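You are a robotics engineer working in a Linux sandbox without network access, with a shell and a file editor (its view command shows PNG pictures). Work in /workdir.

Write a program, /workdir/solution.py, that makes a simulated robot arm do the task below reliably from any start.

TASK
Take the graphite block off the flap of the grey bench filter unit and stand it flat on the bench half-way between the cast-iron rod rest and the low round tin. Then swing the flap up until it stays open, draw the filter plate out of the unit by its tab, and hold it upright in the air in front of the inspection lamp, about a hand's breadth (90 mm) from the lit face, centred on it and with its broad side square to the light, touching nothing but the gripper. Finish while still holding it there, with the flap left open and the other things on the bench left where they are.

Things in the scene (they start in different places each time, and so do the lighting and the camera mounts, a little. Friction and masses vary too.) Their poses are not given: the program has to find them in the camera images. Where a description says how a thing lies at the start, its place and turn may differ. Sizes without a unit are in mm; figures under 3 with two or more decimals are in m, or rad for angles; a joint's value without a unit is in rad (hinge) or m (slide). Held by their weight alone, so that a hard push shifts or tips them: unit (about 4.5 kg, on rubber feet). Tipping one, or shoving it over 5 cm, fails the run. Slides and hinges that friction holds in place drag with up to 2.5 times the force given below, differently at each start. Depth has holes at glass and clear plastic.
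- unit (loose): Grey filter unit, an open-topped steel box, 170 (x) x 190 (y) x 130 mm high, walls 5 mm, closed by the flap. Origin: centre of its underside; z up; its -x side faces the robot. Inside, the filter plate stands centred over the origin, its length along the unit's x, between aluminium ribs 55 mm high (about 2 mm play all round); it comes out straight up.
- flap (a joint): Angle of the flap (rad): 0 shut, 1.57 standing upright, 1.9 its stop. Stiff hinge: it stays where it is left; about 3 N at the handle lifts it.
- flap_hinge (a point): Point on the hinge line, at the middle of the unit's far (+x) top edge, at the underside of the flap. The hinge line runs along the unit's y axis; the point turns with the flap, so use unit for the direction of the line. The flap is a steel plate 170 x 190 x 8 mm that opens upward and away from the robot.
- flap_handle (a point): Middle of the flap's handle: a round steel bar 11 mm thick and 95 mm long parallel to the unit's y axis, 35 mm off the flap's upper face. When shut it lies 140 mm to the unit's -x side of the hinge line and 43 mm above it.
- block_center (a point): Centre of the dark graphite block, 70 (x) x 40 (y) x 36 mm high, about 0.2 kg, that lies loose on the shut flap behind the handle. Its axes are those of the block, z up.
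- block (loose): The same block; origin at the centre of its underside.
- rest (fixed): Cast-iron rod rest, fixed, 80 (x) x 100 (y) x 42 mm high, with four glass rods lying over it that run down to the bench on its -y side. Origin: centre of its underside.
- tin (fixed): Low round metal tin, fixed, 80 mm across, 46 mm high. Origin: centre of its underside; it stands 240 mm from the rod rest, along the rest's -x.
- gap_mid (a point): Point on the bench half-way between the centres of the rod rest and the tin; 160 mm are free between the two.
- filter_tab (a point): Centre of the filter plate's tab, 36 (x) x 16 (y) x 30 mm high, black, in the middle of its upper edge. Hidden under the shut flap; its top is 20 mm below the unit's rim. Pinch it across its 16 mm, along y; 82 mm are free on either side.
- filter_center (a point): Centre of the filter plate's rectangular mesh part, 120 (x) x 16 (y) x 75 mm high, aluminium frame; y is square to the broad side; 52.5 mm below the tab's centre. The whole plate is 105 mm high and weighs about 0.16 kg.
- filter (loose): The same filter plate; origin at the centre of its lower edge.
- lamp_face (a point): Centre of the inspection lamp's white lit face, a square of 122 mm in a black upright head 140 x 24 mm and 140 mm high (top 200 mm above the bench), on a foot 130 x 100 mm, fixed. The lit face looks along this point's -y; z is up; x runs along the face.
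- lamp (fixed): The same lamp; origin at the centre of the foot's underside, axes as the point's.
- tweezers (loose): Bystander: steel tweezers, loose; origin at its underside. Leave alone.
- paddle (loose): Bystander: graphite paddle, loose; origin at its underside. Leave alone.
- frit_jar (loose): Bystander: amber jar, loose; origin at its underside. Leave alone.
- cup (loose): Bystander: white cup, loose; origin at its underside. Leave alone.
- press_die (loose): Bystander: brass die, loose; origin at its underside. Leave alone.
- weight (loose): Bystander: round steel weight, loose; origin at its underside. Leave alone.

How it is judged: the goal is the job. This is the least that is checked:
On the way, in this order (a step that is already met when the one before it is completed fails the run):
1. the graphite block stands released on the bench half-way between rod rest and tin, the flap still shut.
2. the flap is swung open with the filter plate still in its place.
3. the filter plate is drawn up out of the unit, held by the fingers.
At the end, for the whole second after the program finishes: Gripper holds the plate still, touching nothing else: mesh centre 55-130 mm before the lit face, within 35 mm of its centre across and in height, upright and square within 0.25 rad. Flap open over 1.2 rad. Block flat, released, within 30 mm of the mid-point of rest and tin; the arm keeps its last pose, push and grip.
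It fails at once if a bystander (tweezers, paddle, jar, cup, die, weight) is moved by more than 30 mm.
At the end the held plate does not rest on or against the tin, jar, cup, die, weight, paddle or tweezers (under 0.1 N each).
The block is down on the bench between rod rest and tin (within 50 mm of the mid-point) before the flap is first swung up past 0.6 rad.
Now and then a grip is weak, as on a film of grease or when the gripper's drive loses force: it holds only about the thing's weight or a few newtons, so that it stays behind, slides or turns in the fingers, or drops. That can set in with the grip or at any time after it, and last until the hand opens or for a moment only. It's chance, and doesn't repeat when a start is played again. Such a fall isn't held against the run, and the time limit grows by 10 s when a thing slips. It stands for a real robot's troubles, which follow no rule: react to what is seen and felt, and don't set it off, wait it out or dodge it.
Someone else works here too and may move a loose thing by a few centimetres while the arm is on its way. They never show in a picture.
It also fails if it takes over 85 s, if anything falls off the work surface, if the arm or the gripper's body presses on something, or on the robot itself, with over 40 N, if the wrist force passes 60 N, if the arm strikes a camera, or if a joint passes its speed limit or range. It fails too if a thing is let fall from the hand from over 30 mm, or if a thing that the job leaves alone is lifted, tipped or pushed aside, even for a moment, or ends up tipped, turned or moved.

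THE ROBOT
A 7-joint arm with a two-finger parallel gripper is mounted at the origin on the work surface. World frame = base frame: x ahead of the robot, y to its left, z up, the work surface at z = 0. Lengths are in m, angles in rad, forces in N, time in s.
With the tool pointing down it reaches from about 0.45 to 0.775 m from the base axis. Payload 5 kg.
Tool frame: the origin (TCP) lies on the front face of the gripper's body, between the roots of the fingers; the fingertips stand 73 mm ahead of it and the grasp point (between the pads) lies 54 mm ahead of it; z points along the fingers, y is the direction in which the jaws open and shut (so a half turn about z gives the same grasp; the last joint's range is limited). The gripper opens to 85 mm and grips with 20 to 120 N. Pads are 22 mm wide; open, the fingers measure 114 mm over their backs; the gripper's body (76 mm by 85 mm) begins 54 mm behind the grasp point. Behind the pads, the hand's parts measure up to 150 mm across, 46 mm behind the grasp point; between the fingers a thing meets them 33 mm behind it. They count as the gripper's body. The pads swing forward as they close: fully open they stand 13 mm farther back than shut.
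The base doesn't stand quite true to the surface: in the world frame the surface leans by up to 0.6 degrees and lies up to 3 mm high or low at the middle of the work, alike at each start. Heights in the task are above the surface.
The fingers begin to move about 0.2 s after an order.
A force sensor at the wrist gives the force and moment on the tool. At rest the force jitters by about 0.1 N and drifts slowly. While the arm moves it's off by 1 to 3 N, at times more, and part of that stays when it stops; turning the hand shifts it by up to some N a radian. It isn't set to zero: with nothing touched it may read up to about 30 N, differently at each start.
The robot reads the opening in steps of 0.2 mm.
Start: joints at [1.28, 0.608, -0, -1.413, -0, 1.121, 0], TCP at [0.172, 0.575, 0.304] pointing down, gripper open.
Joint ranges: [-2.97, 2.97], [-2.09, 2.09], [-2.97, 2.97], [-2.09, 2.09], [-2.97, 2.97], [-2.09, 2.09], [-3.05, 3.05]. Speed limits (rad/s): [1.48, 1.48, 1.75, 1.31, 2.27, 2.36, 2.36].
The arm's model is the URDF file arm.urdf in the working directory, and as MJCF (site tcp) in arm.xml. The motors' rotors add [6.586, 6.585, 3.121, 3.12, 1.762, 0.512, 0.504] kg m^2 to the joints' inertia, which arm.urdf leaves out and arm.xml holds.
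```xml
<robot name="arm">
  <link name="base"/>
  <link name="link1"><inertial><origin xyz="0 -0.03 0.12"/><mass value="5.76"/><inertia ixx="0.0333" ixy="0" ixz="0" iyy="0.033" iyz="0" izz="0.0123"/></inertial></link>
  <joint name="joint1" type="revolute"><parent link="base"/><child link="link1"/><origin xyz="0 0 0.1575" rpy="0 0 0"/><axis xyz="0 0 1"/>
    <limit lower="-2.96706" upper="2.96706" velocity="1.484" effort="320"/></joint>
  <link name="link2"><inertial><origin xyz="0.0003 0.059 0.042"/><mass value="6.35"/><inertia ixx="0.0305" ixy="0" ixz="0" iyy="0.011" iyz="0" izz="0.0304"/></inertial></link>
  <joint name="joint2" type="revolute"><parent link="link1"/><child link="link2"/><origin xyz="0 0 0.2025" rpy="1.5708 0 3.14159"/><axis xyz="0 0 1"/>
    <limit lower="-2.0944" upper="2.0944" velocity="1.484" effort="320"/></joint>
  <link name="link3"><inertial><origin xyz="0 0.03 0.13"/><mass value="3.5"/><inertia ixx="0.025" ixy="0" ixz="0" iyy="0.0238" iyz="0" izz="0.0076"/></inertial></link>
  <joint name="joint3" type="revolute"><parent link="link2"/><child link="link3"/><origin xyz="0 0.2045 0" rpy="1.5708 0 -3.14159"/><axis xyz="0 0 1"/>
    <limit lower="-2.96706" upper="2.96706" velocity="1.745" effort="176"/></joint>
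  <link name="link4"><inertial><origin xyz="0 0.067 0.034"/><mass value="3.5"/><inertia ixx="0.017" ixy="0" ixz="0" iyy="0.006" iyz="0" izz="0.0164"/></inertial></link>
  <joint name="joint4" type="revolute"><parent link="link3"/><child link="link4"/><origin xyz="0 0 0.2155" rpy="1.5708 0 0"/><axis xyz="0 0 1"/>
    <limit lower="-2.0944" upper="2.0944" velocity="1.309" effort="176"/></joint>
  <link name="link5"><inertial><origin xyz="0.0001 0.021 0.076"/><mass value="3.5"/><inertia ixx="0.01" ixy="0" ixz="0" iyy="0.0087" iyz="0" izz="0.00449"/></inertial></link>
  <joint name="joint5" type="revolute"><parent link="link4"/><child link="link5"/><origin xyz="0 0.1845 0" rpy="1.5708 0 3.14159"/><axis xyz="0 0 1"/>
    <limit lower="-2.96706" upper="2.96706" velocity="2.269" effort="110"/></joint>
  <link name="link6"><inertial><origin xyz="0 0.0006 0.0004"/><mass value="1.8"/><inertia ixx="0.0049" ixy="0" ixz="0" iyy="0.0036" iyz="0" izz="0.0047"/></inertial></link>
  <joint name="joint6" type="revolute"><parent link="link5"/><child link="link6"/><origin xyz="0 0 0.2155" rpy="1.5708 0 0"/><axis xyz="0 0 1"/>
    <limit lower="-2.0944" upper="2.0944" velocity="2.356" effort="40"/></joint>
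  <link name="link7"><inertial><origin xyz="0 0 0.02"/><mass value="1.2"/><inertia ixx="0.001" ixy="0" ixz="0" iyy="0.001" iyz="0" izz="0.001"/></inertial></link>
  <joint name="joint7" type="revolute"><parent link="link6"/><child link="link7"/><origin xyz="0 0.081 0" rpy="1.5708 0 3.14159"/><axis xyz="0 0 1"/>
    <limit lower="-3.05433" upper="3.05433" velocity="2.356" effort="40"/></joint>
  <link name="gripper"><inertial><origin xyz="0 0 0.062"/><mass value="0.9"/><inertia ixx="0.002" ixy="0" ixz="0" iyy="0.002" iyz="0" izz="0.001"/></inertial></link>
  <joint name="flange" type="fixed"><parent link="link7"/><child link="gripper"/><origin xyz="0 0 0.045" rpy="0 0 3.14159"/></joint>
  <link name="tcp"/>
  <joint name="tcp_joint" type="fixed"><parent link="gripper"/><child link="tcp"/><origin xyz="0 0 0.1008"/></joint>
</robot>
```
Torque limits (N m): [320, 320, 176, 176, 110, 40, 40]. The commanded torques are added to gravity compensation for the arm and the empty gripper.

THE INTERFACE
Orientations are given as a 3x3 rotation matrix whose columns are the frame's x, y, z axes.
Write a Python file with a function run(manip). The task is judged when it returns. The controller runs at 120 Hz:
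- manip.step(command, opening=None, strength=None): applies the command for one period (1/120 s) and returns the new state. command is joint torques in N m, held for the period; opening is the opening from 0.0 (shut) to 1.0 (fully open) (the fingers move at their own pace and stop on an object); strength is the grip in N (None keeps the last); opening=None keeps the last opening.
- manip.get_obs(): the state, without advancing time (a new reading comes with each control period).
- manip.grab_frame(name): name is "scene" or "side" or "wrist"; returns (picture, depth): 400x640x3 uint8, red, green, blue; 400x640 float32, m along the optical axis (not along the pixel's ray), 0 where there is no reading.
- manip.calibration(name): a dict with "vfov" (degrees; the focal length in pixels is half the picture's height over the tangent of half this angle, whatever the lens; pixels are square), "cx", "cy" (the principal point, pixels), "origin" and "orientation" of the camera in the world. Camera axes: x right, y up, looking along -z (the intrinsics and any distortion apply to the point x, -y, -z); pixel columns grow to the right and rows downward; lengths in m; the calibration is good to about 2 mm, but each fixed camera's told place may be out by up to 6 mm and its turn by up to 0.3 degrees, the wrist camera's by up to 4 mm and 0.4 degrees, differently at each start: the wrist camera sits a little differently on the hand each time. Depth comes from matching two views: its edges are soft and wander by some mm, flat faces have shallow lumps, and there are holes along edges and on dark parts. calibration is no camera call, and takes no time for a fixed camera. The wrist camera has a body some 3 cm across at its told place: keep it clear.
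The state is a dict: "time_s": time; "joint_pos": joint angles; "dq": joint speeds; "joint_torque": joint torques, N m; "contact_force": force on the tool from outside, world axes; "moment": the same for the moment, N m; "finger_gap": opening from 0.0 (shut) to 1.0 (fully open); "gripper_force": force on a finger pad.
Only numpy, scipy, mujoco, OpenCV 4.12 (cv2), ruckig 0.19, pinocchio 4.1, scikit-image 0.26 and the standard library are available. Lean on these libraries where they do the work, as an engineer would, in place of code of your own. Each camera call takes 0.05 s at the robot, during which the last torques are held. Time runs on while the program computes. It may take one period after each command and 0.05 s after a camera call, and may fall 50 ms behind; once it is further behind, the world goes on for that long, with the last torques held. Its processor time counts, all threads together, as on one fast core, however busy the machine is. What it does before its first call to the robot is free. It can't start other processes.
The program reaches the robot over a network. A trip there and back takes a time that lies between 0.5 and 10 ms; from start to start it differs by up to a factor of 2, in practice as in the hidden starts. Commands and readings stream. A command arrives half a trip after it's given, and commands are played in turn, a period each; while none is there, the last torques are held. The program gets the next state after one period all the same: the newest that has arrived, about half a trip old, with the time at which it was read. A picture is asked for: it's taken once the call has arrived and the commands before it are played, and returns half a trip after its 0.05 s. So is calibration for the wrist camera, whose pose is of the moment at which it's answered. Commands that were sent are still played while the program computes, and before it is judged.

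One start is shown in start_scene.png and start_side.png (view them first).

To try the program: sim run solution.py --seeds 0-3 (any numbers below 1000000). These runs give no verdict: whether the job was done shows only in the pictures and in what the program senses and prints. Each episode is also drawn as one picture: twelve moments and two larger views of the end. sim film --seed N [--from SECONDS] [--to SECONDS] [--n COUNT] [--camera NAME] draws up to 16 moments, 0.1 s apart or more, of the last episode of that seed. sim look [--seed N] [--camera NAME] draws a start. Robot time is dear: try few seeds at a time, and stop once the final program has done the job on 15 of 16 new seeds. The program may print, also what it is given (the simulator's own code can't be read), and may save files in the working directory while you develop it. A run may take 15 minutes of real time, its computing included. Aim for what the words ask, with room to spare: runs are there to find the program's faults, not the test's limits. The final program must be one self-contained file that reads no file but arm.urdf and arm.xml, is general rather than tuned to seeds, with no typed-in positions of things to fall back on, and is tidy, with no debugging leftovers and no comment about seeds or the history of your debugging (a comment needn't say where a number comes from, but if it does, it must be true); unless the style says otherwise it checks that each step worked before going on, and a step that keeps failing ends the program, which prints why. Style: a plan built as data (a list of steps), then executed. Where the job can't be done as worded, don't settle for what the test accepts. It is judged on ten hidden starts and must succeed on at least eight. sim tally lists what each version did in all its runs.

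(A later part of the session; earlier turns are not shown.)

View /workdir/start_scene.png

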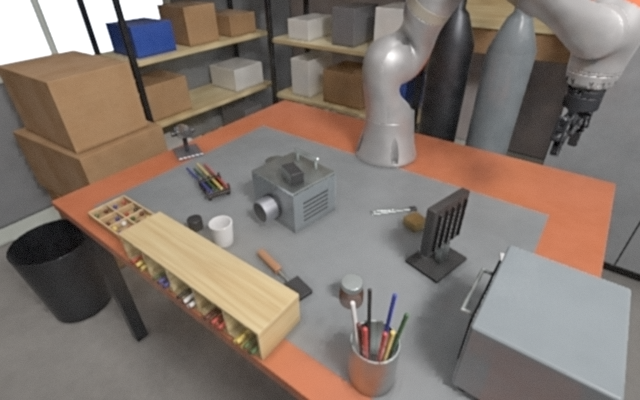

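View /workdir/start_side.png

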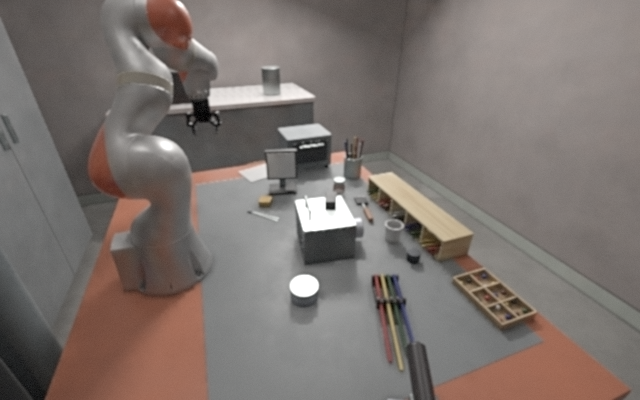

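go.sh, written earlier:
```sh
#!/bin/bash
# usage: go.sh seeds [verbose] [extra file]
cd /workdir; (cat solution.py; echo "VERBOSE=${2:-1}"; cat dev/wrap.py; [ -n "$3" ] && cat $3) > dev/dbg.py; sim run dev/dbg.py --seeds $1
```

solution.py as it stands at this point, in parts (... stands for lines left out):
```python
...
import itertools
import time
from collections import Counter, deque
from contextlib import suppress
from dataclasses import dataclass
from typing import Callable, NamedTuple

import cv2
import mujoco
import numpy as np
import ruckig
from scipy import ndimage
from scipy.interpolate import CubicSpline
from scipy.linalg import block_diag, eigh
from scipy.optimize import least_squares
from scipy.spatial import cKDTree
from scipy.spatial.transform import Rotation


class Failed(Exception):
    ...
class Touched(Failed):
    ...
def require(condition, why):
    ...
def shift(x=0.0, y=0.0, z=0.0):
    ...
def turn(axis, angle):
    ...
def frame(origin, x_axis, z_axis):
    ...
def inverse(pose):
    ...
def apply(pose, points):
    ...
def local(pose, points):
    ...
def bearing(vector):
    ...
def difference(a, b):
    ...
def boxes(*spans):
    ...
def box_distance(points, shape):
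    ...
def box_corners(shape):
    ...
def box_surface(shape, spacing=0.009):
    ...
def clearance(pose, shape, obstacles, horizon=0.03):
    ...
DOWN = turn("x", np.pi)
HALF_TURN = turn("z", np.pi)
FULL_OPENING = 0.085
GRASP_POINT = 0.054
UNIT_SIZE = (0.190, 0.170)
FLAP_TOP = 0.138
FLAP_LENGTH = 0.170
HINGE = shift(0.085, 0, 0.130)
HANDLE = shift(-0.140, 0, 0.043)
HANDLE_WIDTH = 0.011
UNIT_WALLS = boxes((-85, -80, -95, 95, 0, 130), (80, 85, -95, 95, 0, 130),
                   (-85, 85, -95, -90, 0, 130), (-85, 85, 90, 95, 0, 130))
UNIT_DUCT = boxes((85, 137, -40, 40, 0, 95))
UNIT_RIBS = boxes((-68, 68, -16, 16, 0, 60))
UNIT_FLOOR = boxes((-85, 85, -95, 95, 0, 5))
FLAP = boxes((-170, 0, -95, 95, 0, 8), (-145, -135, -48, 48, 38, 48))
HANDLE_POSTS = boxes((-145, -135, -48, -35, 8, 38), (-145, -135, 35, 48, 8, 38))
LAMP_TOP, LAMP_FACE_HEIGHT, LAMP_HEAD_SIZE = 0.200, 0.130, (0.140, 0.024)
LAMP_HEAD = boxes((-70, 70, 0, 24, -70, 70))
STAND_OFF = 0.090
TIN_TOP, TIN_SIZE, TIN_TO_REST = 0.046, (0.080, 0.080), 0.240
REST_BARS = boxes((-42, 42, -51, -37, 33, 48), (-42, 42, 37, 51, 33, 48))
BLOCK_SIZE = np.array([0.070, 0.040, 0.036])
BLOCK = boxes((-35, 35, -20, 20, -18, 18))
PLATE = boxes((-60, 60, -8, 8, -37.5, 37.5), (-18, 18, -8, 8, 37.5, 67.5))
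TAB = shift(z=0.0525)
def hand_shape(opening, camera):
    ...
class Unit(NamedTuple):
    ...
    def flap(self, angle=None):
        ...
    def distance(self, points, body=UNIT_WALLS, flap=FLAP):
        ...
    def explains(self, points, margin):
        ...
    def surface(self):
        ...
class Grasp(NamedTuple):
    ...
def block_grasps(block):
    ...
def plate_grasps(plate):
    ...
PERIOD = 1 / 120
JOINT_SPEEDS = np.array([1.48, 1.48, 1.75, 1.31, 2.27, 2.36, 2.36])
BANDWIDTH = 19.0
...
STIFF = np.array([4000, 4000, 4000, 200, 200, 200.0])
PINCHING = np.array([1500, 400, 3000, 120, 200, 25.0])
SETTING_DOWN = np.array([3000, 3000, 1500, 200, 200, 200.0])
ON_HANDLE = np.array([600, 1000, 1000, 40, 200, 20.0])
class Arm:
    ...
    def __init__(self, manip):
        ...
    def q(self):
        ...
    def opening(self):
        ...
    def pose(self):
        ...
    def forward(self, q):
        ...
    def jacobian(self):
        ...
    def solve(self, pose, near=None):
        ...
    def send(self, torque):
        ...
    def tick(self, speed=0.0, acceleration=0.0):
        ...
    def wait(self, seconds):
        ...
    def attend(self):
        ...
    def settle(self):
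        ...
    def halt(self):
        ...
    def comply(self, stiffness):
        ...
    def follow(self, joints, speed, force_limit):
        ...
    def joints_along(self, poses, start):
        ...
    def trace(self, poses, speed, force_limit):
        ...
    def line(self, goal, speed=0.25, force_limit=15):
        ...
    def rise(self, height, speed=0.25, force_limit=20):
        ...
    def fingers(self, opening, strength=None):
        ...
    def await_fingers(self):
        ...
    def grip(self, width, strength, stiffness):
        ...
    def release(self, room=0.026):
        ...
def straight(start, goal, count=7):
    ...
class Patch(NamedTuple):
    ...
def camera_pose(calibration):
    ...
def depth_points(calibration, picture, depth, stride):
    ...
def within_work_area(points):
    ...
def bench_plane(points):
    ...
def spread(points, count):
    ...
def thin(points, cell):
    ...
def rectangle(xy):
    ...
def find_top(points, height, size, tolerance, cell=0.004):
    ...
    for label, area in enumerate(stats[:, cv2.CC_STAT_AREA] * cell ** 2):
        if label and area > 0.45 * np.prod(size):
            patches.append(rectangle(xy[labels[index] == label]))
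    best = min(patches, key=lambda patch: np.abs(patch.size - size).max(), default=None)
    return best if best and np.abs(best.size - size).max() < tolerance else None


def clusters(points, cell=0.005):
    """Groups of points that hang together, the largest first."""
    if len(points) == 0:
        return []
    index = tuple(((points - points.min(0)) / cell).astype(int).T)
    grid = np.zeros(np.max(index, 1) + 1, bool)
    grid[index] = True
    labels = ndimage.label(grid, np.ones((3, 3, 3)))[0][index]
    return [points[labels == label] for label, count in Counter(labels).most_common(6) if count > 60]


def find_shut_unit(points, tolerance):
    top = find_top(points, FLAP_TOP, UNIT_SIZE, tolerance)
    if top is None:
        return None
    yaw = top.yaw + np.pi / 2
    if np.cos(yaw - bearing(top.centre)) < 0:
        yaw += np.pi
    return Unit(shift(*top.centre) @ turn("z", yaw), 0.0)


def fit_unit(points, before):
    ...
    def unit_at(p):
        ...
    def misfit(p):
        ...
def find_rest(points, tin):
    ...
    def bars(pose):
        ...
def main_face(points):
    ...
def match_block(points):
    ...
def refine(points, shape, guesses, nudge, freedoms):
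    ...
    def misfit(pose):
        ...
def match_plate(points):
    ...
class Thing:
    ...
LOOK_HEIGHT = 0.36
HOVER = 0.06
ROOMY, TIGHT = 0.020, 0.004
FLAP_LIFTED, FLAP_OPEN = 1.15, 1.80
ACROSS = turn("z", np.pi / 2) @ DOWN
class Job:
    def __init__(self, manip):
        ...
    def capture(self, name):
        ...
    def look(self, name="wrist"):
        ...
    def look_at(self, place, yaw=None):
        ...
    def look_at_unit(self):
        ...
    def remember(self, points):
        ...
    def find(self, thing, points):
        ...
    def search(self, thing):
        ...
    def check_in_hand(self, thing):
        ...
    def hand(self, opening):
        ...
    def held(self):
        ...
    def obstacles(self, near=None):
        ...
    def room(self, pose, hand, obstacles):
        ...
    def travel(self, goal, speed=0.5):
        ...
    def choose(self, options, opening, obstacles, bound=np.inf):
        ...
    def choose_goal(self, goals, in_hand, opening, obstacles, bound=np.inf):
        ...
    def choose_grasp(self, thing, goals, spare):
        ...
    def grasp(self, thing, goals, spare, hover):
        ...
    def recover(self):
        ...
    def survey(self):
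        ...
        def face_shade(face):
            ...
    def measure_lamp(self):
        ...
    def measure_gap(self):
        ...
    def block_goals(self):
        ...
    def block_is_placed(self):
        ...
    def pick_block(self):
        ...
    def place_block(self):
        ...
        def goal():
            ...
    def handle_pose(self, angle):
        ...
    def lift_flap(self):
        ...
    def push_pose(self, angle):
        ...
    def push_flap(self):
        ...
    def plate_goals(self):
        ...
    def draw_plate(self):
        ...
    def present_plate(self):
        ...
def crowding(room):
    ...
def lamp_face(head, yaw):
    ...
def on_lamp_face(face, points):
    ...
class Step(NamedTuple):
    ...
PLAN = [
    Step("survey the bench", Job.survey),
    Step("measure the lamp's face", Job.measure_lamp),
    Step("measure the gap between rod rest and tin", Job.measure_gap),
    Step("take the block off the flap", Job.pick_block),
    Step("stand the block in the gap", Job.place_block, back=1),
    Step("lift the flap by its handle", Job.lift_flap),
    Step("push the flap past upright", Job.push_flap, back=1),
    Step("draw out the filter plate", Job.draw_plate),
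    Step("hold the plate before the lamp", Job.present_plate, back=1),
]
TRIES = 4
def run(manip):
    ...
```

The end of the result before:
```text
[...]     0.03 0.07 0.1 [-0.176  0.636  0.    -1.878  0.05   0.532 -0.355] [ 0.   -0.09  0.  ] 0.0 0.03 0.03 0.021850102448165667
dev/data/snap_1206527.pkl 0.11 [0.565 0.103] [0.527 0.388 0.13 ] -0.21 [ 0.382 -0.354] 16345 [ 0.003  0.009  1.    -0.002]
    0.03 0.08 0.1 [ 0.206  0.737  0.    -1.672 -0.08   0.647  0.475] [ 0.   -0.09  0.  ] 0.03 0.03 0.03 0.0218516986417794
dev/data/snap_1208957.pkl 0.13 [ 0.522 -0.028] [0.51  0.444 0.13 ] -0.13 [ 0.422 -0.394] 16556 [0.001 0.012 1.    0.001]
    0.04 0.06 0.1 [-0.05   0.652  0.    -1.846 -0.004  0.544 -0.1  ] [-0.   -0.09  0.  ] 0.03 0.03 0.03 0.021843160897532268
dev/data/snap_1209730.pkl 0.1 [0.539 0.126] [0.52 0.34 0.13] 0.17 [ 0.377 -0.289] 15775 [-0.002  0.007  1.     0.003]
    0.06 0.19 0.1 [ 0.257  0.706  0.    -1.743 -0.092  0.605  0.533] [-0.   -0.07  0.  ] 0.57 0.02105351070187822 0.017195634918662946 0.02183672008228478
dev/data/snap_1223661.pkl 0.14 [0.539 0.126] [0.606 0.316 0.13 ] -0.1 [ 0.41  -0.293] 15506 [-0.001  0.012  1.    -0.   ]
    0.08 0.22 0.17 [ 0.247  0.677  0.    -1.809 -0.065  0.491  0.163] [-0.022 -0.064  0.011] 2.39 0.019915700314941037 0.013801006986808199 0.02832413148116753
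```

```bash
cd /workdir; dev/go.sh 0
```

```text
seed 0: ran (58.61 s, 0.05 s of it while the program computed)
  peaks (forces smoothed over 0.04 s; joint_speed as a share of its limit): {'wrist_N': 24.61, 'joint_speed': 0.65}
  printed:
      1.2 s  done: survey the bench
      3.1 s  done: measure the lamp's face
      5.0 s  done: measure the gap between rod rest and tin
          [6.9] unit [498.1 -86.8   0. ] rpy [ 0.    0.   -0.23] 0.0
          [7.0] find block [540.4 -49.5 155.5] rpy [-0.   0.  -2.6]
          [7.0] grasp [540.4 -49.5 162.5] rpy [-3.14 -0.    0.54] 0
          [8.4] find block [541.1 -48.7 155.5] rpy [-0.  -0.  -2.6]
          [10.3] grip 0.0389307962529274 61.064443588256836
     10.9 s  done: take the block off the flap
          [13.7] inhand [-1.5  0.1  6.2] rpy [-3.14 -0.   -3.14]
          [17.3] find block [ 463.7 -266.7   17. ] rpy [-0.    0.01 -1.32]
     17.3 s  done: stand the block in the gap
          [19.6] unit [498.2 -87.2   0. ] rpy [ 0.    0.   -0.24] 0.0
          [22.4] grip 0.009337060889929742 39.79938626289368
     26.0 s  done: lift the flap by its handle
          [27.3] unit [498.7 -86.6   0. ] rpy [ 0.    0.   -0.24] 1.113
          [32.4] unit [498.9 -86.7   0. ] rpy [ 0.    0.   -0.24] 1.795
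     32.4 s  done: push the flap past upright
          [33.2] unit [499.  -86.8   0. ] rpy [ 0.    0.   -0.24] 1.794
          [33.2] find filter plate False
          [35.1] find filter plate False
          [36.3] find filter plate False
          [37.8] find filter plate False
     37.8 s  failed to draw out the filter plate: the filter plate is nowhere to be seen
          [39.6] unit [498.9 -86.9   0. ] rpy [ 0.    0.   -0.24] 1.795
          [39.6] find filter plate False
          [41.5] find filter plate False
          [42.7] find filter plate False
          [44.2] find filter plate False
     44.2 s  failed to draw out the filter plate: the filter plate is nowhere to be seen
          [46.0] unit [498.9 -87.    0. ] rpy [ 0.    0.   -0.24] 1.794
          [46.0] find filter plate False
          [47.9] find filter plate False
          [49.1] find filter plate False
          [50.6] find filter plate False
     50.6 s  failed to draw out the filter plate: the filter plate is nowhere to be seen
          [52.4] unit [498.8 -86.7   0. ] rpy [ 0.    0.   -0.24] 1.795
          [52.4] find filter plate False
          [54.3] find filter plate False
          [55.5] find filter plate False
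          [57.0] find filter plate False
     57.0 s  failed to draw out the filter plate: the filter plate is nowhere to be seen
    giving up after 4 failures of this step
          lamp [478.  300.6 130. ] rpy [0.   0.   0.09] gap [ 0.4659 -0.2664] block [ 463.7 -266.7   17. ] rpy [-0.    0.01 -1.32] flap 1.79
    'NoneType' object is not subscriptable
          dev/data/run_1190459.pkl
seed 0 drawn, picture: /workdir/pics/film_11_0.png
1 run
```

```bash
cd /workdir; cat > dev/fr.py <<'EOF'
import pickle,sys,numpy as np,cv2
o=pickle.load(open('dev/data/run_%s.pkl'%sys.argv[1],'rb')); F=o['frames']
print([(i,round(f['t'],1)) for i,f in enumerate(F)])
rows=[]
for i in sys.argv[2:]:
    f=F[int(i)]; de=f['de']; lo,hi=np.percentile(de[de>0],[1,99])
    c=cv2.applyColorMap((np.clip((de-lo)/(hi-lo),0,1)*255).astype(np.uint8),cv2.COLORMAP_TURBO); c[de==0]=0
    rows.append(np.hstack([f['im'][...,::-1],c]))
if rows: cv2.imwrite('dev/a.png',np.vstack(rows))
EOF
cat > dev/lg.py <<'EOF'
import pickle,sys,numpy as np
L=pickle.load(open('dev/data/run_%s.pkl'%sys.argv[1],'rb'))['log']; a,b,n=float(sys.argv[2]),float(sys.argv[3]),int(sys.argv[4])
sys.path.insert(0,'/workdir'); import solution as S
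class M:
    def get_obs(s): return dict(joint_pos=np.zeros(7),contact_force=0)
A=S.Arm(M()); np.set_printoptions(precision=1,suppress=True,linewidth=200)
K=L[(L[:,0]>a)&(L[:,0]<b)]
for r in K[::n]:
    p=A.forward(r[1:8])[:3,3]*1e3; t=A.forward(r[8:15])[:3,3]*1e3
    print('%.2f'%r[0],p,t-p,'F',r[15:18]-K[0,15:18],'gap %.1f gf %.1f'%(r[18]*85,r[19]))
EOF
python dev/fr.py 1190459 7 11 14 16; python dev/lg.py 1190459 21.3 32 15
```

View /workdir/dev/a.png

```text
[(0, 0.5), (1, 0.8), (2, 1.2), (3, 3.1), (4, 5.0), (5, 6.9), (6, 8.4), (7, 13.7), (8, 17.2), (9, 19.6), (10, 20.8), (11, 27.3), (12, 32.4), (13, 33.2), (14, 35.0), (15, 36.2), (16, 37.7), (17, 39.6), (18, 41.4), (19, 42.6), (20, 44.1), (21, 46.0), (22, 47.8), (23, 49.0), (24, 50.5), (25, 52.4), (26, 54.2), (27, 55.4), (28, 56.9), (29, 57.1), (30, 57.1)]
21.31 [454.1 -73.3 204.2] [ 0.1 -0.1  0.5] F [0. 0. 0.] gap 50.0 gf 0.0
21.43 [451.9 -72.5 194.5] [ 0.1 -0.   0.5] F [0.4 0.2 0.3] gap 50.0 gf 0.0
21.56 [449.8 -71.7 184.8] [0.2 0.  0.5] F [ 0.2 -0.1 -0.3] gap 50.0 gf 0.0
21.68 [448.1 -71.  177. ] [ 0.1 -0.   0.4] F [ 0.2  0.3 -1.7] gap 50.0 gf 0.0
21.81 [448.1 -70.9 176.8] [-0.1  0.  -0.1] F [ 0.7 -0.1  0.5] gap 50.0 gf 0.0
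21.93 [448.  -70.9 176.9] [-0.   0.  -0.2] F [ 0.7 -0.1  0.6] gap 50.0 gf 0.0
22.06 [448.  -70.9 176.8] [ 0.   0.  -0.1] F [ 0.5 -0.1  0.5] gap 40.5 gf 0.0
22.18 [448.  -70.9 176.8] [ 0.  -0.  -0.1] F [ 0.5 -0.   0.3] gap 21.8 gf 0.0
22.31 [446.9 -70.6 177.4] [ 1.1 -0.3 -0.7] F [-5.8  0.8  0.8] gap 9.3 gf 39.5
22.43 [446.8 -70.6 177.3] [ 1.3 -0.3 -0.6] F [-1.   0.5  1.5] gap 9.3 gf 39.8
22.56 [446.9 -70.7 177.9] [ 0.2 -0.   0.4] F [ 0.1 -0.1 -4.1] gap 9.3 gf 39.4
22.68 [448.8 -71.1 183.9] [ 0.5 -0.1  1.3] F [-0.9 -0.3 -4.7] gap 9.3 gf 39.3
22.81 [452.3 -71.8 192.9] [ 1.2 -0.3  2.5] F [-2.   0.7 -5.1] gap 9.3 gf 39.1
22.93 [456.3 -72.7 201.6] [ 2.1 -0.6  3.9] F [-2.9  1.4 -5.1] gap 9.3 gf 38.9
23.06 [461.1 -73.8 210.5] [ 2.9 -0.8  4.6] F [-3.9  0.5 -3.7] gap 9.3 gf 38.8
23.18 [466.8 -75.1 219.6] [ 3.6 -1.   4.6] F [-5.1  1.4 -3.9] gap 9.3 gf 38.8
23.31 [473.2 -76.6 228.6] [ 4.2 -1.2  4.4] F [-4.9  1.4 -3.1] gap 9.3 gf 38.8
23.43 [480.5 -78.3 237.2] [ 4.6 -1.4  3.8] F [-4.5  1.4 -1.7] gap 9.3 gf 38.9
23.56 [488.3 -80.2 245.3] [ 5.  -1.5  3.1] F [-5.4  1.9 -0.6] gap 9.3 gf 38.9
23.68 [496.6 -82.1 252.7] [ 5.4 -1.7  2.4] F [-7.2  1.7 -0.8] gap 9.3 gf 38.8
23.81 [505.5 -84.2 259.5] [ 5.7 -1.9  1.6] F [-4.6  1.9 -1.2] gap 9.2 gf 38.8
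23.93 [514.8 -86.5 265.6] [ 6.1 -2.   0.9] F [-6.1  1.8  2.2] gap 9.2 gf 39.0
24.06 [524.4 -88.8 271. ] [ 6.4 -2.2  0. ] F [-6.3  2.1 -0. ] gap 9.2 gf 38.8
24.18 [534.5 -91.2 275.6] [ 6.7 -2.3 -1. ] F [-6.6  2.   5.2] gap 9.2 gf 39.2
24.31 [544.8 -93.8 279.5] [ 6.9 -2.4 -1.9] F [-5.5  1.5  3.9] gap 9.2 gf 39.0
24.43 [555.3 -96.3 282.5] [ 7.  -2.5 -2.9] F [-5.2  1.3  2.6] gap 9.2 gf 38.8
24.56 [562.  -97.9 284.1] [ 7.2 -2.6 -3.7] F [-3.7  1.8  2.3] gap 9.2 gf 38.9
24.68 [562.6 -98.1 284.1] [ 7.5 -2.7 -3.6] F [-5.1  2.2  4. ] gap 9.2 gf 39.2
24.81 [562.6 -98.1 284.2] [ 7.5 -2.7 -3.6] F [-5.2  2.2  3.9] gap 9.2 gf 39.2
24.93 [561.8 -97.9 284.1] [ 0.8 -0.3  0. ] F [-0.4  0.3  1.1] gap 9.2 gf 39.2
25.06 [561.7 -97.8 284.1] [ 0.9 -0.3  0.1] F [ 0.2 -0.2  0.1] gap 12.7 gf 0.0
25.18 [562.5 -98.1 284.1] [ 0.1 -0.1  0.1] F [ 0.4 -0.3  0.1] gap 28.8 gf 0.0
25.31 [562.7 -98.1 284.2] [-0.  0.  0.] F [ 0.3 -0.1 -0.3] gap 29.1 gf 0.0
25.43 [564.  -98.4 289.3] [-0.1  0.  -0.4] F [-0.4  0.1 -2. ] gap 29.1 gf 0.0
25.56 [568.4 -99.3 307.4] [-0.3  0.  -1.4] F [ 0.6 -0.  -1.1] gap 29.1 gf 0.0
25.68 [ 574.1 -100.6  330.7] [-0.3  0.1 -1.5] F [-0.7 -0.3  1.4] gap 29.1 gf 0.0
25.81 [ 578.3 -101.5  347.4] [-0.1  0.  -0.7] F [ 0.7 -0.6  2. ] gap 29.1 gf 0.0
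25.93 [ 579.2 -101.7  351.6] [ 0.3 -0.1  0.3] F [ 0.8 -0.3  0.7] gap 29.1 gf 0.0
26.06 [ 579.  -101.7  351.7] [ 0.4 -0.1  0.3] F [ 0.9 -0.1  0.4] gap 29.1 gf 0.0
26.18 [ 576.1 -103.   353. ] [ 0.5  0.1 -0. ] F [ 1.4 -0.3 -0.6] gap 29.1 gf 0.0
26.31 [ 567.3 -106.3  355.9] [ 0.6  0.3 -0.3] F [ 2.  -0.1 -0.2] gap 44.8 gf 0.0
26.43 [ 552.4 -110.9  359.4] [ 0.6  0.4 -0.5] F [ 1.3 -1.4  0.2] gap 63.1 gf 0.0
26.56 [ 534.7 -115.3  361.8] [ 0.3  0.4 -0.5] F [ 1.2 -0.4  0.5] gap 80.2 gf 0.0
26.68 [ 516.2 -118.8  362.7] [-0.1  0.4 -0.4] F [-0.5  0.2  0.8] gap 85.0 gf 0.0
26.81 [ 501.6 -120.9  362.4] [-0.8  0.4 -0.4] F [-1.4 -0.5 -0.2] gap 85.0 gf 0.0
26.93 [ 494.6 -121.8  361.9] [-1.4  0.3 -0.3] F [-0.6  0.  -0. ] gap 85.0 gf 0.0
27.06 [ 493.6 -121.9  361.7] [-1.6  0.2 -0.2] F [ 0.8 -0.1  0.1] gap 85.0 gf 0.0
27.18 [ 493.4 -121.9  361.7] [-1.4  0.3 -0.2] F [ 0.8 -0.1  0.3] gap 85.0 gf 0.0
27.31 [ 493.  -121.8  361.7] [-1.   0.2 -0.1] F [ 0.9 -0.1 -0.2] gap 85.0 gf 0.0
27.49 [ 492.3 -121.   361.2] [-0.5  0.1 -0.1] F [ 1.  -1.1  1.4] gap 85.0 gf 0.0
27.62 [ 489.3 -110.9  354.8] [-0.1 -0.8  0.5] F [ 1.2 -1.2  1.4] gap 82.6 gf 0.0
27.74 [483.  -92.9 343.2] [ 0.2 -1.1  0.8] F [0.2 0.4 0.2] gap 66.0 gf 0.0
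27.87 [478.  -80.3 335.1] [ 0.  -0.5  0.3] F [-0.4  1.4 -1. ] gap 47.6 gf 0.0
27.99 [477.2 -78.7 334. ] [-0.3  0.4 -0.2] F [ 0.4 -0.4  0.4] gap 28.0 gf 0.0
28.12 [477.2 -78.6 331.5] [-0.3  0.3  0.1] F [ 0.4 -0.1  2.5] gap 8.4 gf 0.0
28.24 [477.  -78.6 316.3] [-0.1  0.2  1.2] F [-0.  -0.2 -0.3] gap 0.0 gf 0.0
28.37 [476.8 -78.8 297.7] [-0.1  0.2  1.2] F [0.2 0.2 0.1] gap 0.0 gf 0.0
28.49 [476.8 -78.8 285. ] [-0.1  0.1  0.6] F [ 0.6 -0.5 -2. ] gap 0.0 gf 0.0
28.62 [476.8 -78.7 284.2] [-0.1  0.  -0.4] F [ 0.6 -0.3  0.5] gap 0.0 gf 0.0
28.74 [479.5 -79.4 283.4] [-0.3  0.  -0.2] F [-1.9  0.6  0.8] gap 0.0 gf 0.0
28.87 [490.  -82.  282.3] [-0.7  0.2  0.1] F [ 0.2 -0.4 -0.2] gap 0.0 gf 0.0
28.99 [498.7 -84.1 284.1] [ 0.2 -0.  -0.1] F [-3.3  0.9  3.9] gap -0.0 gf 2.2
29.12 [505.6 -85.8 287.7] [ 1.1 -0.2 -0.4] F [-1.   0.5 -0.1] gap -0.0 gf 1.0
29.24 [513.2 -87.6 290.7] [ 1.1 -0.2  0.1] F [-1.4 -0.5 -1.6] gap -0.0 gf 0.8
29.37 [521.2 -89.6 293.3] [ 1.  -0.2  0.3] F [-1.7 -0.1 -0. ] gap -0.0 gf 1.0
29.49 [529.3 -91.6 295.6] [ 1.1 -0.1  0.2] F [-1.9  0.6 -0.4] gap -0.0 gf 1.0
29.62 [537.5 -93.5 297.5] [ 1.2 -0.2  0.3] F [-1.8  1.  -1.2] gap -0.0 gf 1.0
29.74 [545.8 -95.6 298.9] [ 1.2 -0.1  0.3] F [-1.1  0.5 -0.9] gap -0.0 gf 0.9
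29.87 [554.1 -97.6 299.9] [ 1.2 -0.1  0.4] F [-1.6  0.1 -1. ] gap -0.0 gf 0.9
29.99 [562.4 -99.7 300.4] [ 1.2 -0.1  0.4] F [-1.3  0.7 -1.2] gap -0.0 gf 0.9
30.12 [ 570.5 -101.6  300.5] [ 1.2 -0.1  0.5] F [-1.7 -0.2 -0.3] gap -0.0 gf 1.0
30.24 [ 578.3 -103.5  300.2] [ 1.3 -0.1  0.4] F [-1.4 -0.2 -0.9] gap -0.0 gf 1.0
30.37 [ 585.7 -105.4  299.6] [ 1.3 -0.1  0.4] F [-1.4 -0.2 -0.4] gap -0.0 gf 0.9
30.49 [ 593.2 -107.2  298.5] [ 1.2 -0.1  0.3] F [-1.3  0.3  0.6] gap -0.0 gf 0.9
30.62 [ 600.3 -109.   297.2] [ 1.1 -0.   0.1] F [-0.9 -0.7  1.1] gap -0.0 gf 0.9
30.74 [ 603.2 -109.7  296.5] [ 1.3 -0.  -0.1] F [-1.2 -0.   1. ] gap -0.0 gf 0.9
30.87 [ 603.1 -109.7  296.8] [ 1.3 -0.1 -0.1] F [ 0.9 -0.5 -0.3] gap -0.0 gf 0.0
30.99 [ 597.2 -108.   303.7] [ 1.1 -0.2 -0.6] F [ 1.4 -0.2 -0.2] gap 0.0 gf 0.0
31.12 [ 584.4 -104.7  317.3] [ 1.1 -0.2 -1.1] F [ 0.  -0.5  0.7] gap 0.0 gf 0.0
31.24 [ 576.3 -102.6  325.9] [ 0.4 -0.1 -0.5] F [-0.4  0.5  1.3] gap 0.0 gf 0.0
31.37 [ 575.8 -102.5  326.2] [-0.2  0.1  0.3] F [ 0.7 -0.3 -0. ] gap 0.0 gf 0.0
31.49 [ 573.9 -103.2  327.5] [-0.1  0.1  0. ] F [ 2.   0.2 -0.4] gap 0.0 gf 0.0
31.62 [ 559.  -107.8  335.4] [ 0.7  0.5 -0.7] F [2.2 0.3 0.1] gap 7.1 gf 0.0
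31.74 [ 531.5 -115.1  347.8] [ 1.2  0.6 -1.1] F [0.3 0.9 1.2] gap 25.6 gf 0.0
31.87 [ 505.  -120.6  357.6] [ 0.8  0.4 -0.8] F [-2.1 -0.1  0.9] gap 44.3 gf 0.0
31.99 [ 492.9 -122.5  361.3] [-0.4  0.1 -0.2] F [-0.9 -0.3  0.8] gap 62.7 gf 0.0
```

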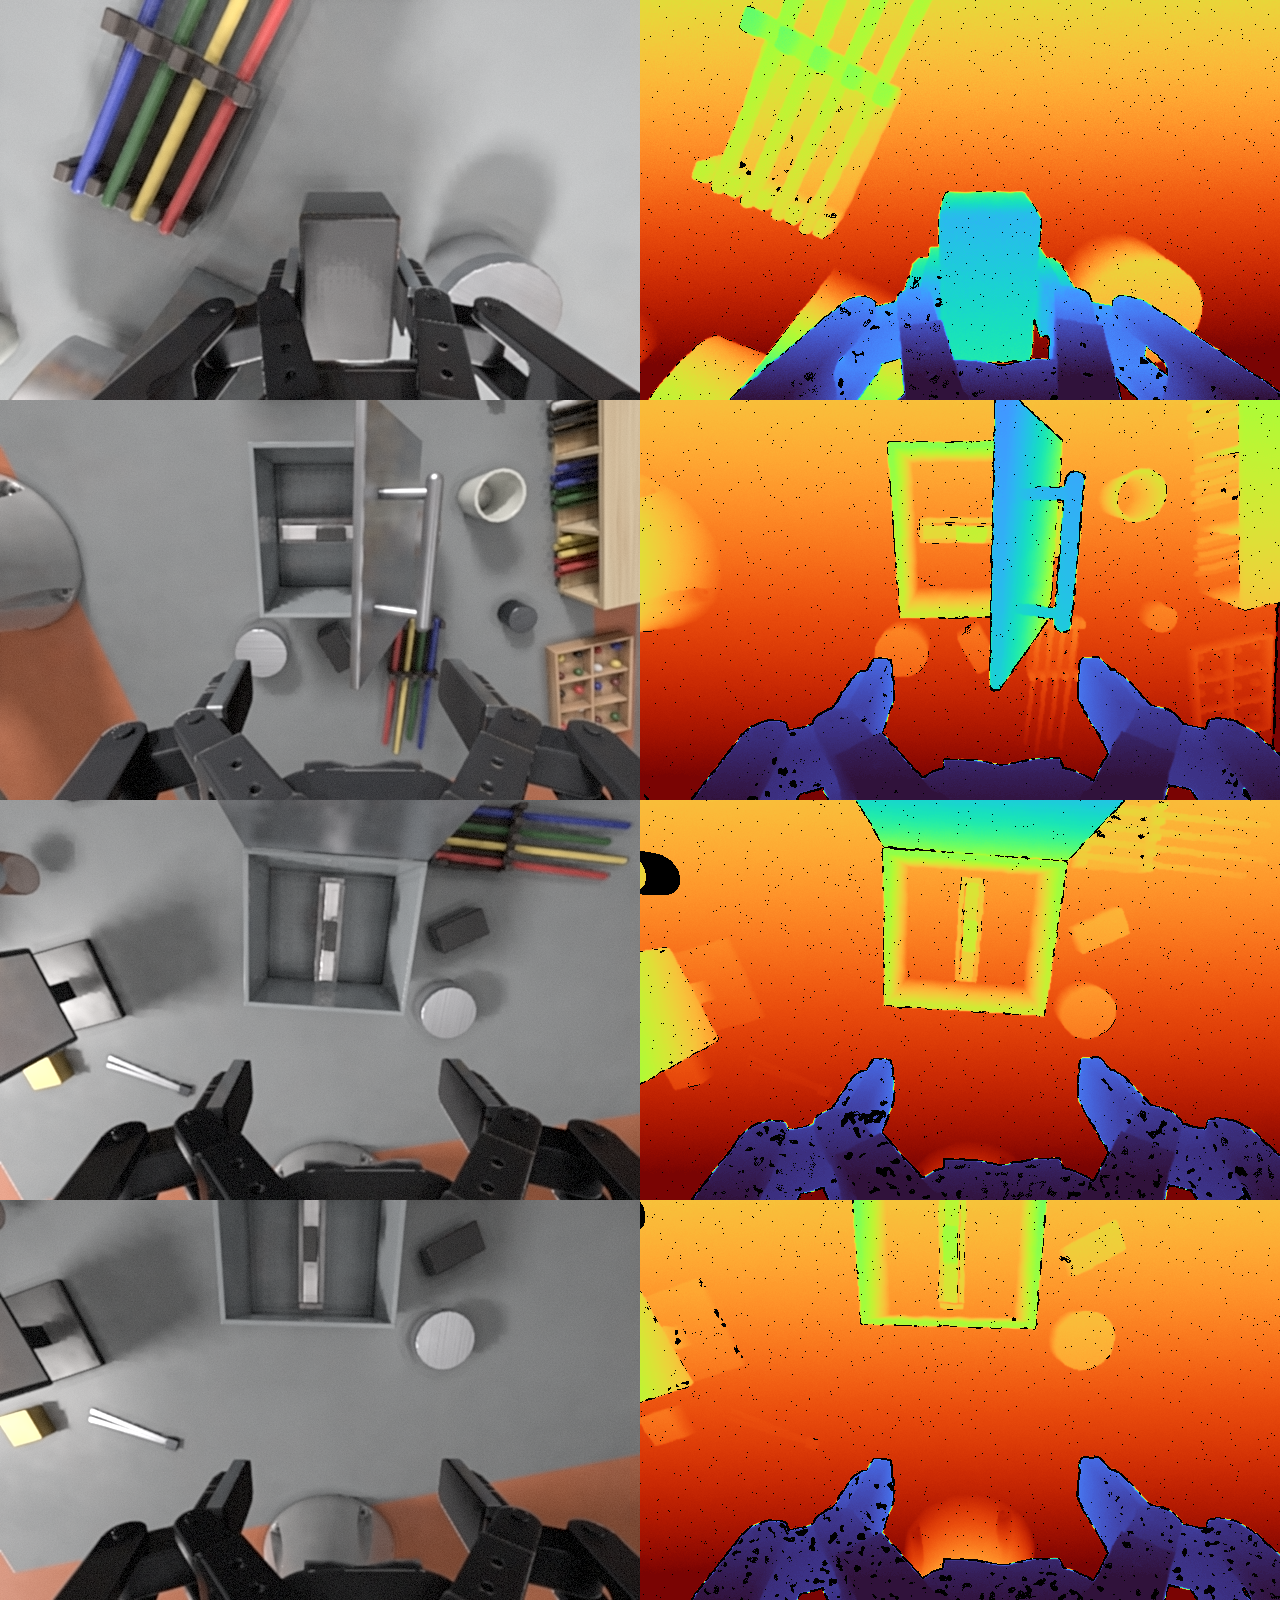

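```bash
cd /workdir; python - <<'EOF'
import re
s=open('solution.py').read()
a=s.index('def clusters('); b=s.index('def find_shut_unit')
s=s[:a]+'''def clusters(points, cell=0.004):
    """Groups of points that hang together as seen from above, the largest first."""
    if len(points) == 0:
        return []
    index = tuple(((points[:, :2] - points[:, :2].min(0)) / cell).astype(int).T)
    grid = np.zeros(np.max(index, 1) + 1, np.uint8)
    np.add.at(grid, index, 1)
    solid = grid > 2
    labels = cv2.connectedComponents(cv2.dilate(solid.astype(np.uint8), np.ones((5, 5), np.uint8)))[1][index]
    counts = Counter(labels[solid[index]])
    return [points[labels == label] for label, count in counts.most_common(6) if count > 60]


'''+s[b:]
s=s.replace('from scipy import ndimage\n','')
open('solution.py','w').write(s)
EOF
cat > dev/rp.py <<'EOF'
import sys; sys.path.insert(0,'/workdir')
import pickle,glob,time,numpy as np, solution as S, cv2
from scipy.spatial import cKDTree
from scipy.spatial.transform import Rotation
np.set_printoptions(precision=4,suppress=True,linewidth=200)
def ps(T): return 'None' if T is None else '%s rpy %s'%((T[:3,3]*1000).round(1),Rotation.from_matrix(T[:3,:3]).as_euler('xyz').round(2))
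class M:
    def __init__(s,f): s.f=f; s.o=dict(time_s=0,joint_pos=f['q'],dq=np.zeros(7),contact_force=np.zeros(3),finger_gap=f['gap'],gripper_force=0)
    def get_obs(s): return s.o
    def step(s,*a): return s.o
    def calibration(s,n): return s.f['cal']
    def grab_frame(s,n): return s.f['im'],s.f['de']
_c={}
def load(n): 
    if n not in _c: _c[n]=pickle.load(open('/workdir/dev/data/run_%s.pkl'%n,'rb'))
    return _c[n]
def job(n,i):
    f=load(n)['frames'][i]; j=S.Job(M(f)); d=f['job']
    for k in('lamp','tin','gap','camera'): setattr(j,k,d[k])
    j.unit=S.Unit(*d['unit']); j.arm.level=d['level']; j.background=d['bg']; j.background_tree=cKDTree(d['bg']); j.wrist_calibration=f['cal']
    j.block.in_hand,j.plate.in_hand=d['ih']
    return j
def plot(P,ax,lo,hi,s=2500,col=2):
    W,H=int((hi[0]-lo[0])*s),int((hi[1]-lo[1])*s); I=np.zeros((H,W,3),np.uint8)
    P=P[np.argsort(P[:,col])]; v=P[:,col]
    C=cv2.applyColorMap(((v-v.min())/np.ptp(v)*255).astype(np.uint8)[:,None],cv2.COLORMAP_TURBO)[:,0]
    for p,c in zip(P,C): cv2.circle(I,(int((p[ax[0]]-lo[0])*s),int((hi[1]-p[ax[1]])*s)),1,c.tolist(),-1)
    return I
EOF
cat > dev/t1.py <<'EOF'
from rp import *
for i in(13,14,15,16):
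    j=job(1190459,i); p=j.look()[0]; t=time.process_time(); print(i,j.find(j.plate,p),ps(j.plate.pose),time.process_time()-t, j.find(j.block,p),ps(j.block.pose))
j=job(1190459,14); p=S.local(j.unit.pose,j.look()[0]); p=p[(abs(p[:,:2])<.1).all(1)&(p[:,2]<.15)]
cv2.imwrite('dev/a.png',np.hstack([plot(p,(0,1),(-.1,-.1),(.1,.1)),plot(p[abs(p[:,1])<.03],(0,2),(-.1,0),(.1,.2),col=1),plot(p[abs(p[:,0])<.07],(1,2),(-.1,0),(.1,.2),col=0)]))
L=load(1190459)['log']; F=L[:,15:18]; d=np.linalg.norm(F[12:]-F[:-12],axis=1); print(np.unique(L[12:,0][d>9].round(1)))
EOF
OMP_NUM_THREADS=1 python dev/t1.py;  python dev/lg.py 1190459 15 16.4 6
```

View /workdir/dev/a.png

```text
13 True [498.7 -85.3  40.9] rpy [ 0.   -0.01  2.9 ] 0.020387955999999985 False None
14 True [497.1 -83.9  41.8] rpy [ 0.   -0.    2.93] 0.016021859000000083 True [ 464.1 -266.1   17. ] rpy [-0.    0.    1.84]
15 True [495.5 -85.8  41.7] rpy [ 0.   -0.01  2.91] 0.019879724000000043 True [ 465.4 -265.5   16.9] rpy [-0.02 -0.01 -1.29]
16 False None 0.00997973299999999 True [ 462.8 -265.3   17.1] rpy [-0.    0.01 -1.31]
[10.1 10.2 15.5 15.6 22.2 22.3 22.4]
15.01 [ 466.3 -267.4   38.5] [ 0.3 -0.2  0.5] F [0. 0. 0.] gap 38.9 gf 60.6
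15.06 [ 466.3 -267.4   38.7] [ 0.   0.  -0.1] F [0.1 0.1 0.9] gap 38.9 gf 60.6
15.11 [ 466.2 -267.3   38.2] [ 0.1 -0.  -0.1] F [-0.2  0.1  1.7] gap 38.9 gf 60.6
15.16 [ 466.  -267.3   36.8] [ 0.3 -0.1  0.2] F [-0.4  0.1  0.2] gap 38.9 gf 60.6
15.21 [ 466.  -267.3   35.2] [ 0.3 -0.1  0.5] F [-0.1 -0.2  0.4] gap 38.9 gf 60.6
15.26 [ 466.  -267.3   33.7] [ 0.3 -0.2  0.8] F [ 0.  -0.3  0.1] gap 38.9 gf 60.6
15.31 [ 466.  -267.2   32.2] [ 0.4 -0.2  1. ] F [-0.  -0.1 -0.1] gap 38.9 gf 60.6
15.36 [ 466.  -267.3   30.8] [ 0.4 -0.2  1.2] F [ 0.2 -0.4  0. ] gap 38.9 gf 60.6
15.41 [ 466.  -267.3   29.5] [ 0.3 -0.2  1.3] F [ 0.  -0.3  0.5] gap 38.9 gf 60.6
15.46 [ 466.  -267.3   28.1] [ 0.4 -0.2  1.4] F [0.1 0.3 0.5] gap 38.9 gf 60.6
15.51 [ 466.1 -267.4   27.2] [-0.1  0.   0. ] F [-8.4  5.4 52. ] gap 38.9 gf 67.1
15.56 [ 466.2 -267.4   27.8] [ 0. -0. -0.] F [ 0.8 -0.8  0.2] gap 38.9 gf 60.5
15.61 [ 466.2 -267.4   28. ] [-0. -0. -0.] F [ 0.8 -0.4  0.7] gap 38.9 gf 60.5
15.66 [ 466.1 -267.3   27.8] [ 0. -0.  0.] F [ 0.5 -0.2 -0.1] gap 38.9 gf 60.5
15.71 [ 465.9 -267.3   27.6] [ 0.1 -0.1  0.2] F [0.8 0.1 0.6] gap 38.9 gf 60.5
15.76 [ 465.9 -267.3   27.4] [ 0.1 -0.1  0.4] F [-0.6  0.9  6.3] gap 38.9 gf 61.4
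15.81 [ 466.  -267.3   27.5] [ 0.1 -0.1  0.3] F [0.2 0.1 1.8] gap 38.9 gf 60.8
15.86 [ 465.9 -267.3   27.5] [ 0.1 -0.   0.3] F [0.3 0.2 1. ] gap 38.9 gf 60.6
15.91 [ 466.  -267.3   27.5] [ 0.1 -0.1  0.4] F [0.4 0.3 2.7] gap 42.4 gf 0.0
15.96 [ 466.  -267.4   27.4] [ 0.1 -0.   0.4] F [0.2 0.2 2.6] gap 49.7 gf 0.0
16.01 [ 466.  -267.4   27.5] [0.  0.  0.3] F [0.1 0.3 2.7] gap 57.0 gf 0.0
16.06 [ 466.1 -267.4   27.6] [-0.   0.1  0.3] F [0.4 0.1 2.8] gap 63.8 gf 0.0
16.11 [ 466.1 -267.5   27.6] [-0.   0.1  0.2] F [0.2 0.2 2.7] gap 64.9 gf 0.0
16.16 [ 466.1 -267.4   27.7] [-0.   0.   0.2] F [0.2 0.1 2.6] gap 64.9 gf 0.0
16.21 [ 466.1 -267.4   27.8] [ 0.  -0.1  0. ] F [0.2 0.1 1.6] gap 64.9 gf 0.0
16.26 [ 466.1 -267.4   29.1] [-0.  -0.  -0.1] F [ 0.  -0.3  0.6] gap 64.9 gf 0.0
16.31 [ 466.2 -267.4   32.7] [-0.   0.  -0.3] F [-0.  -0.7 -0.1] gap 64.9 gf 0.0
16.36 [ 466.3 -267.4   39.4] [-0.2  0.  -0.8] F [ 0.7 -0.8 -0.4] gap 64.9 gf 0.0
```

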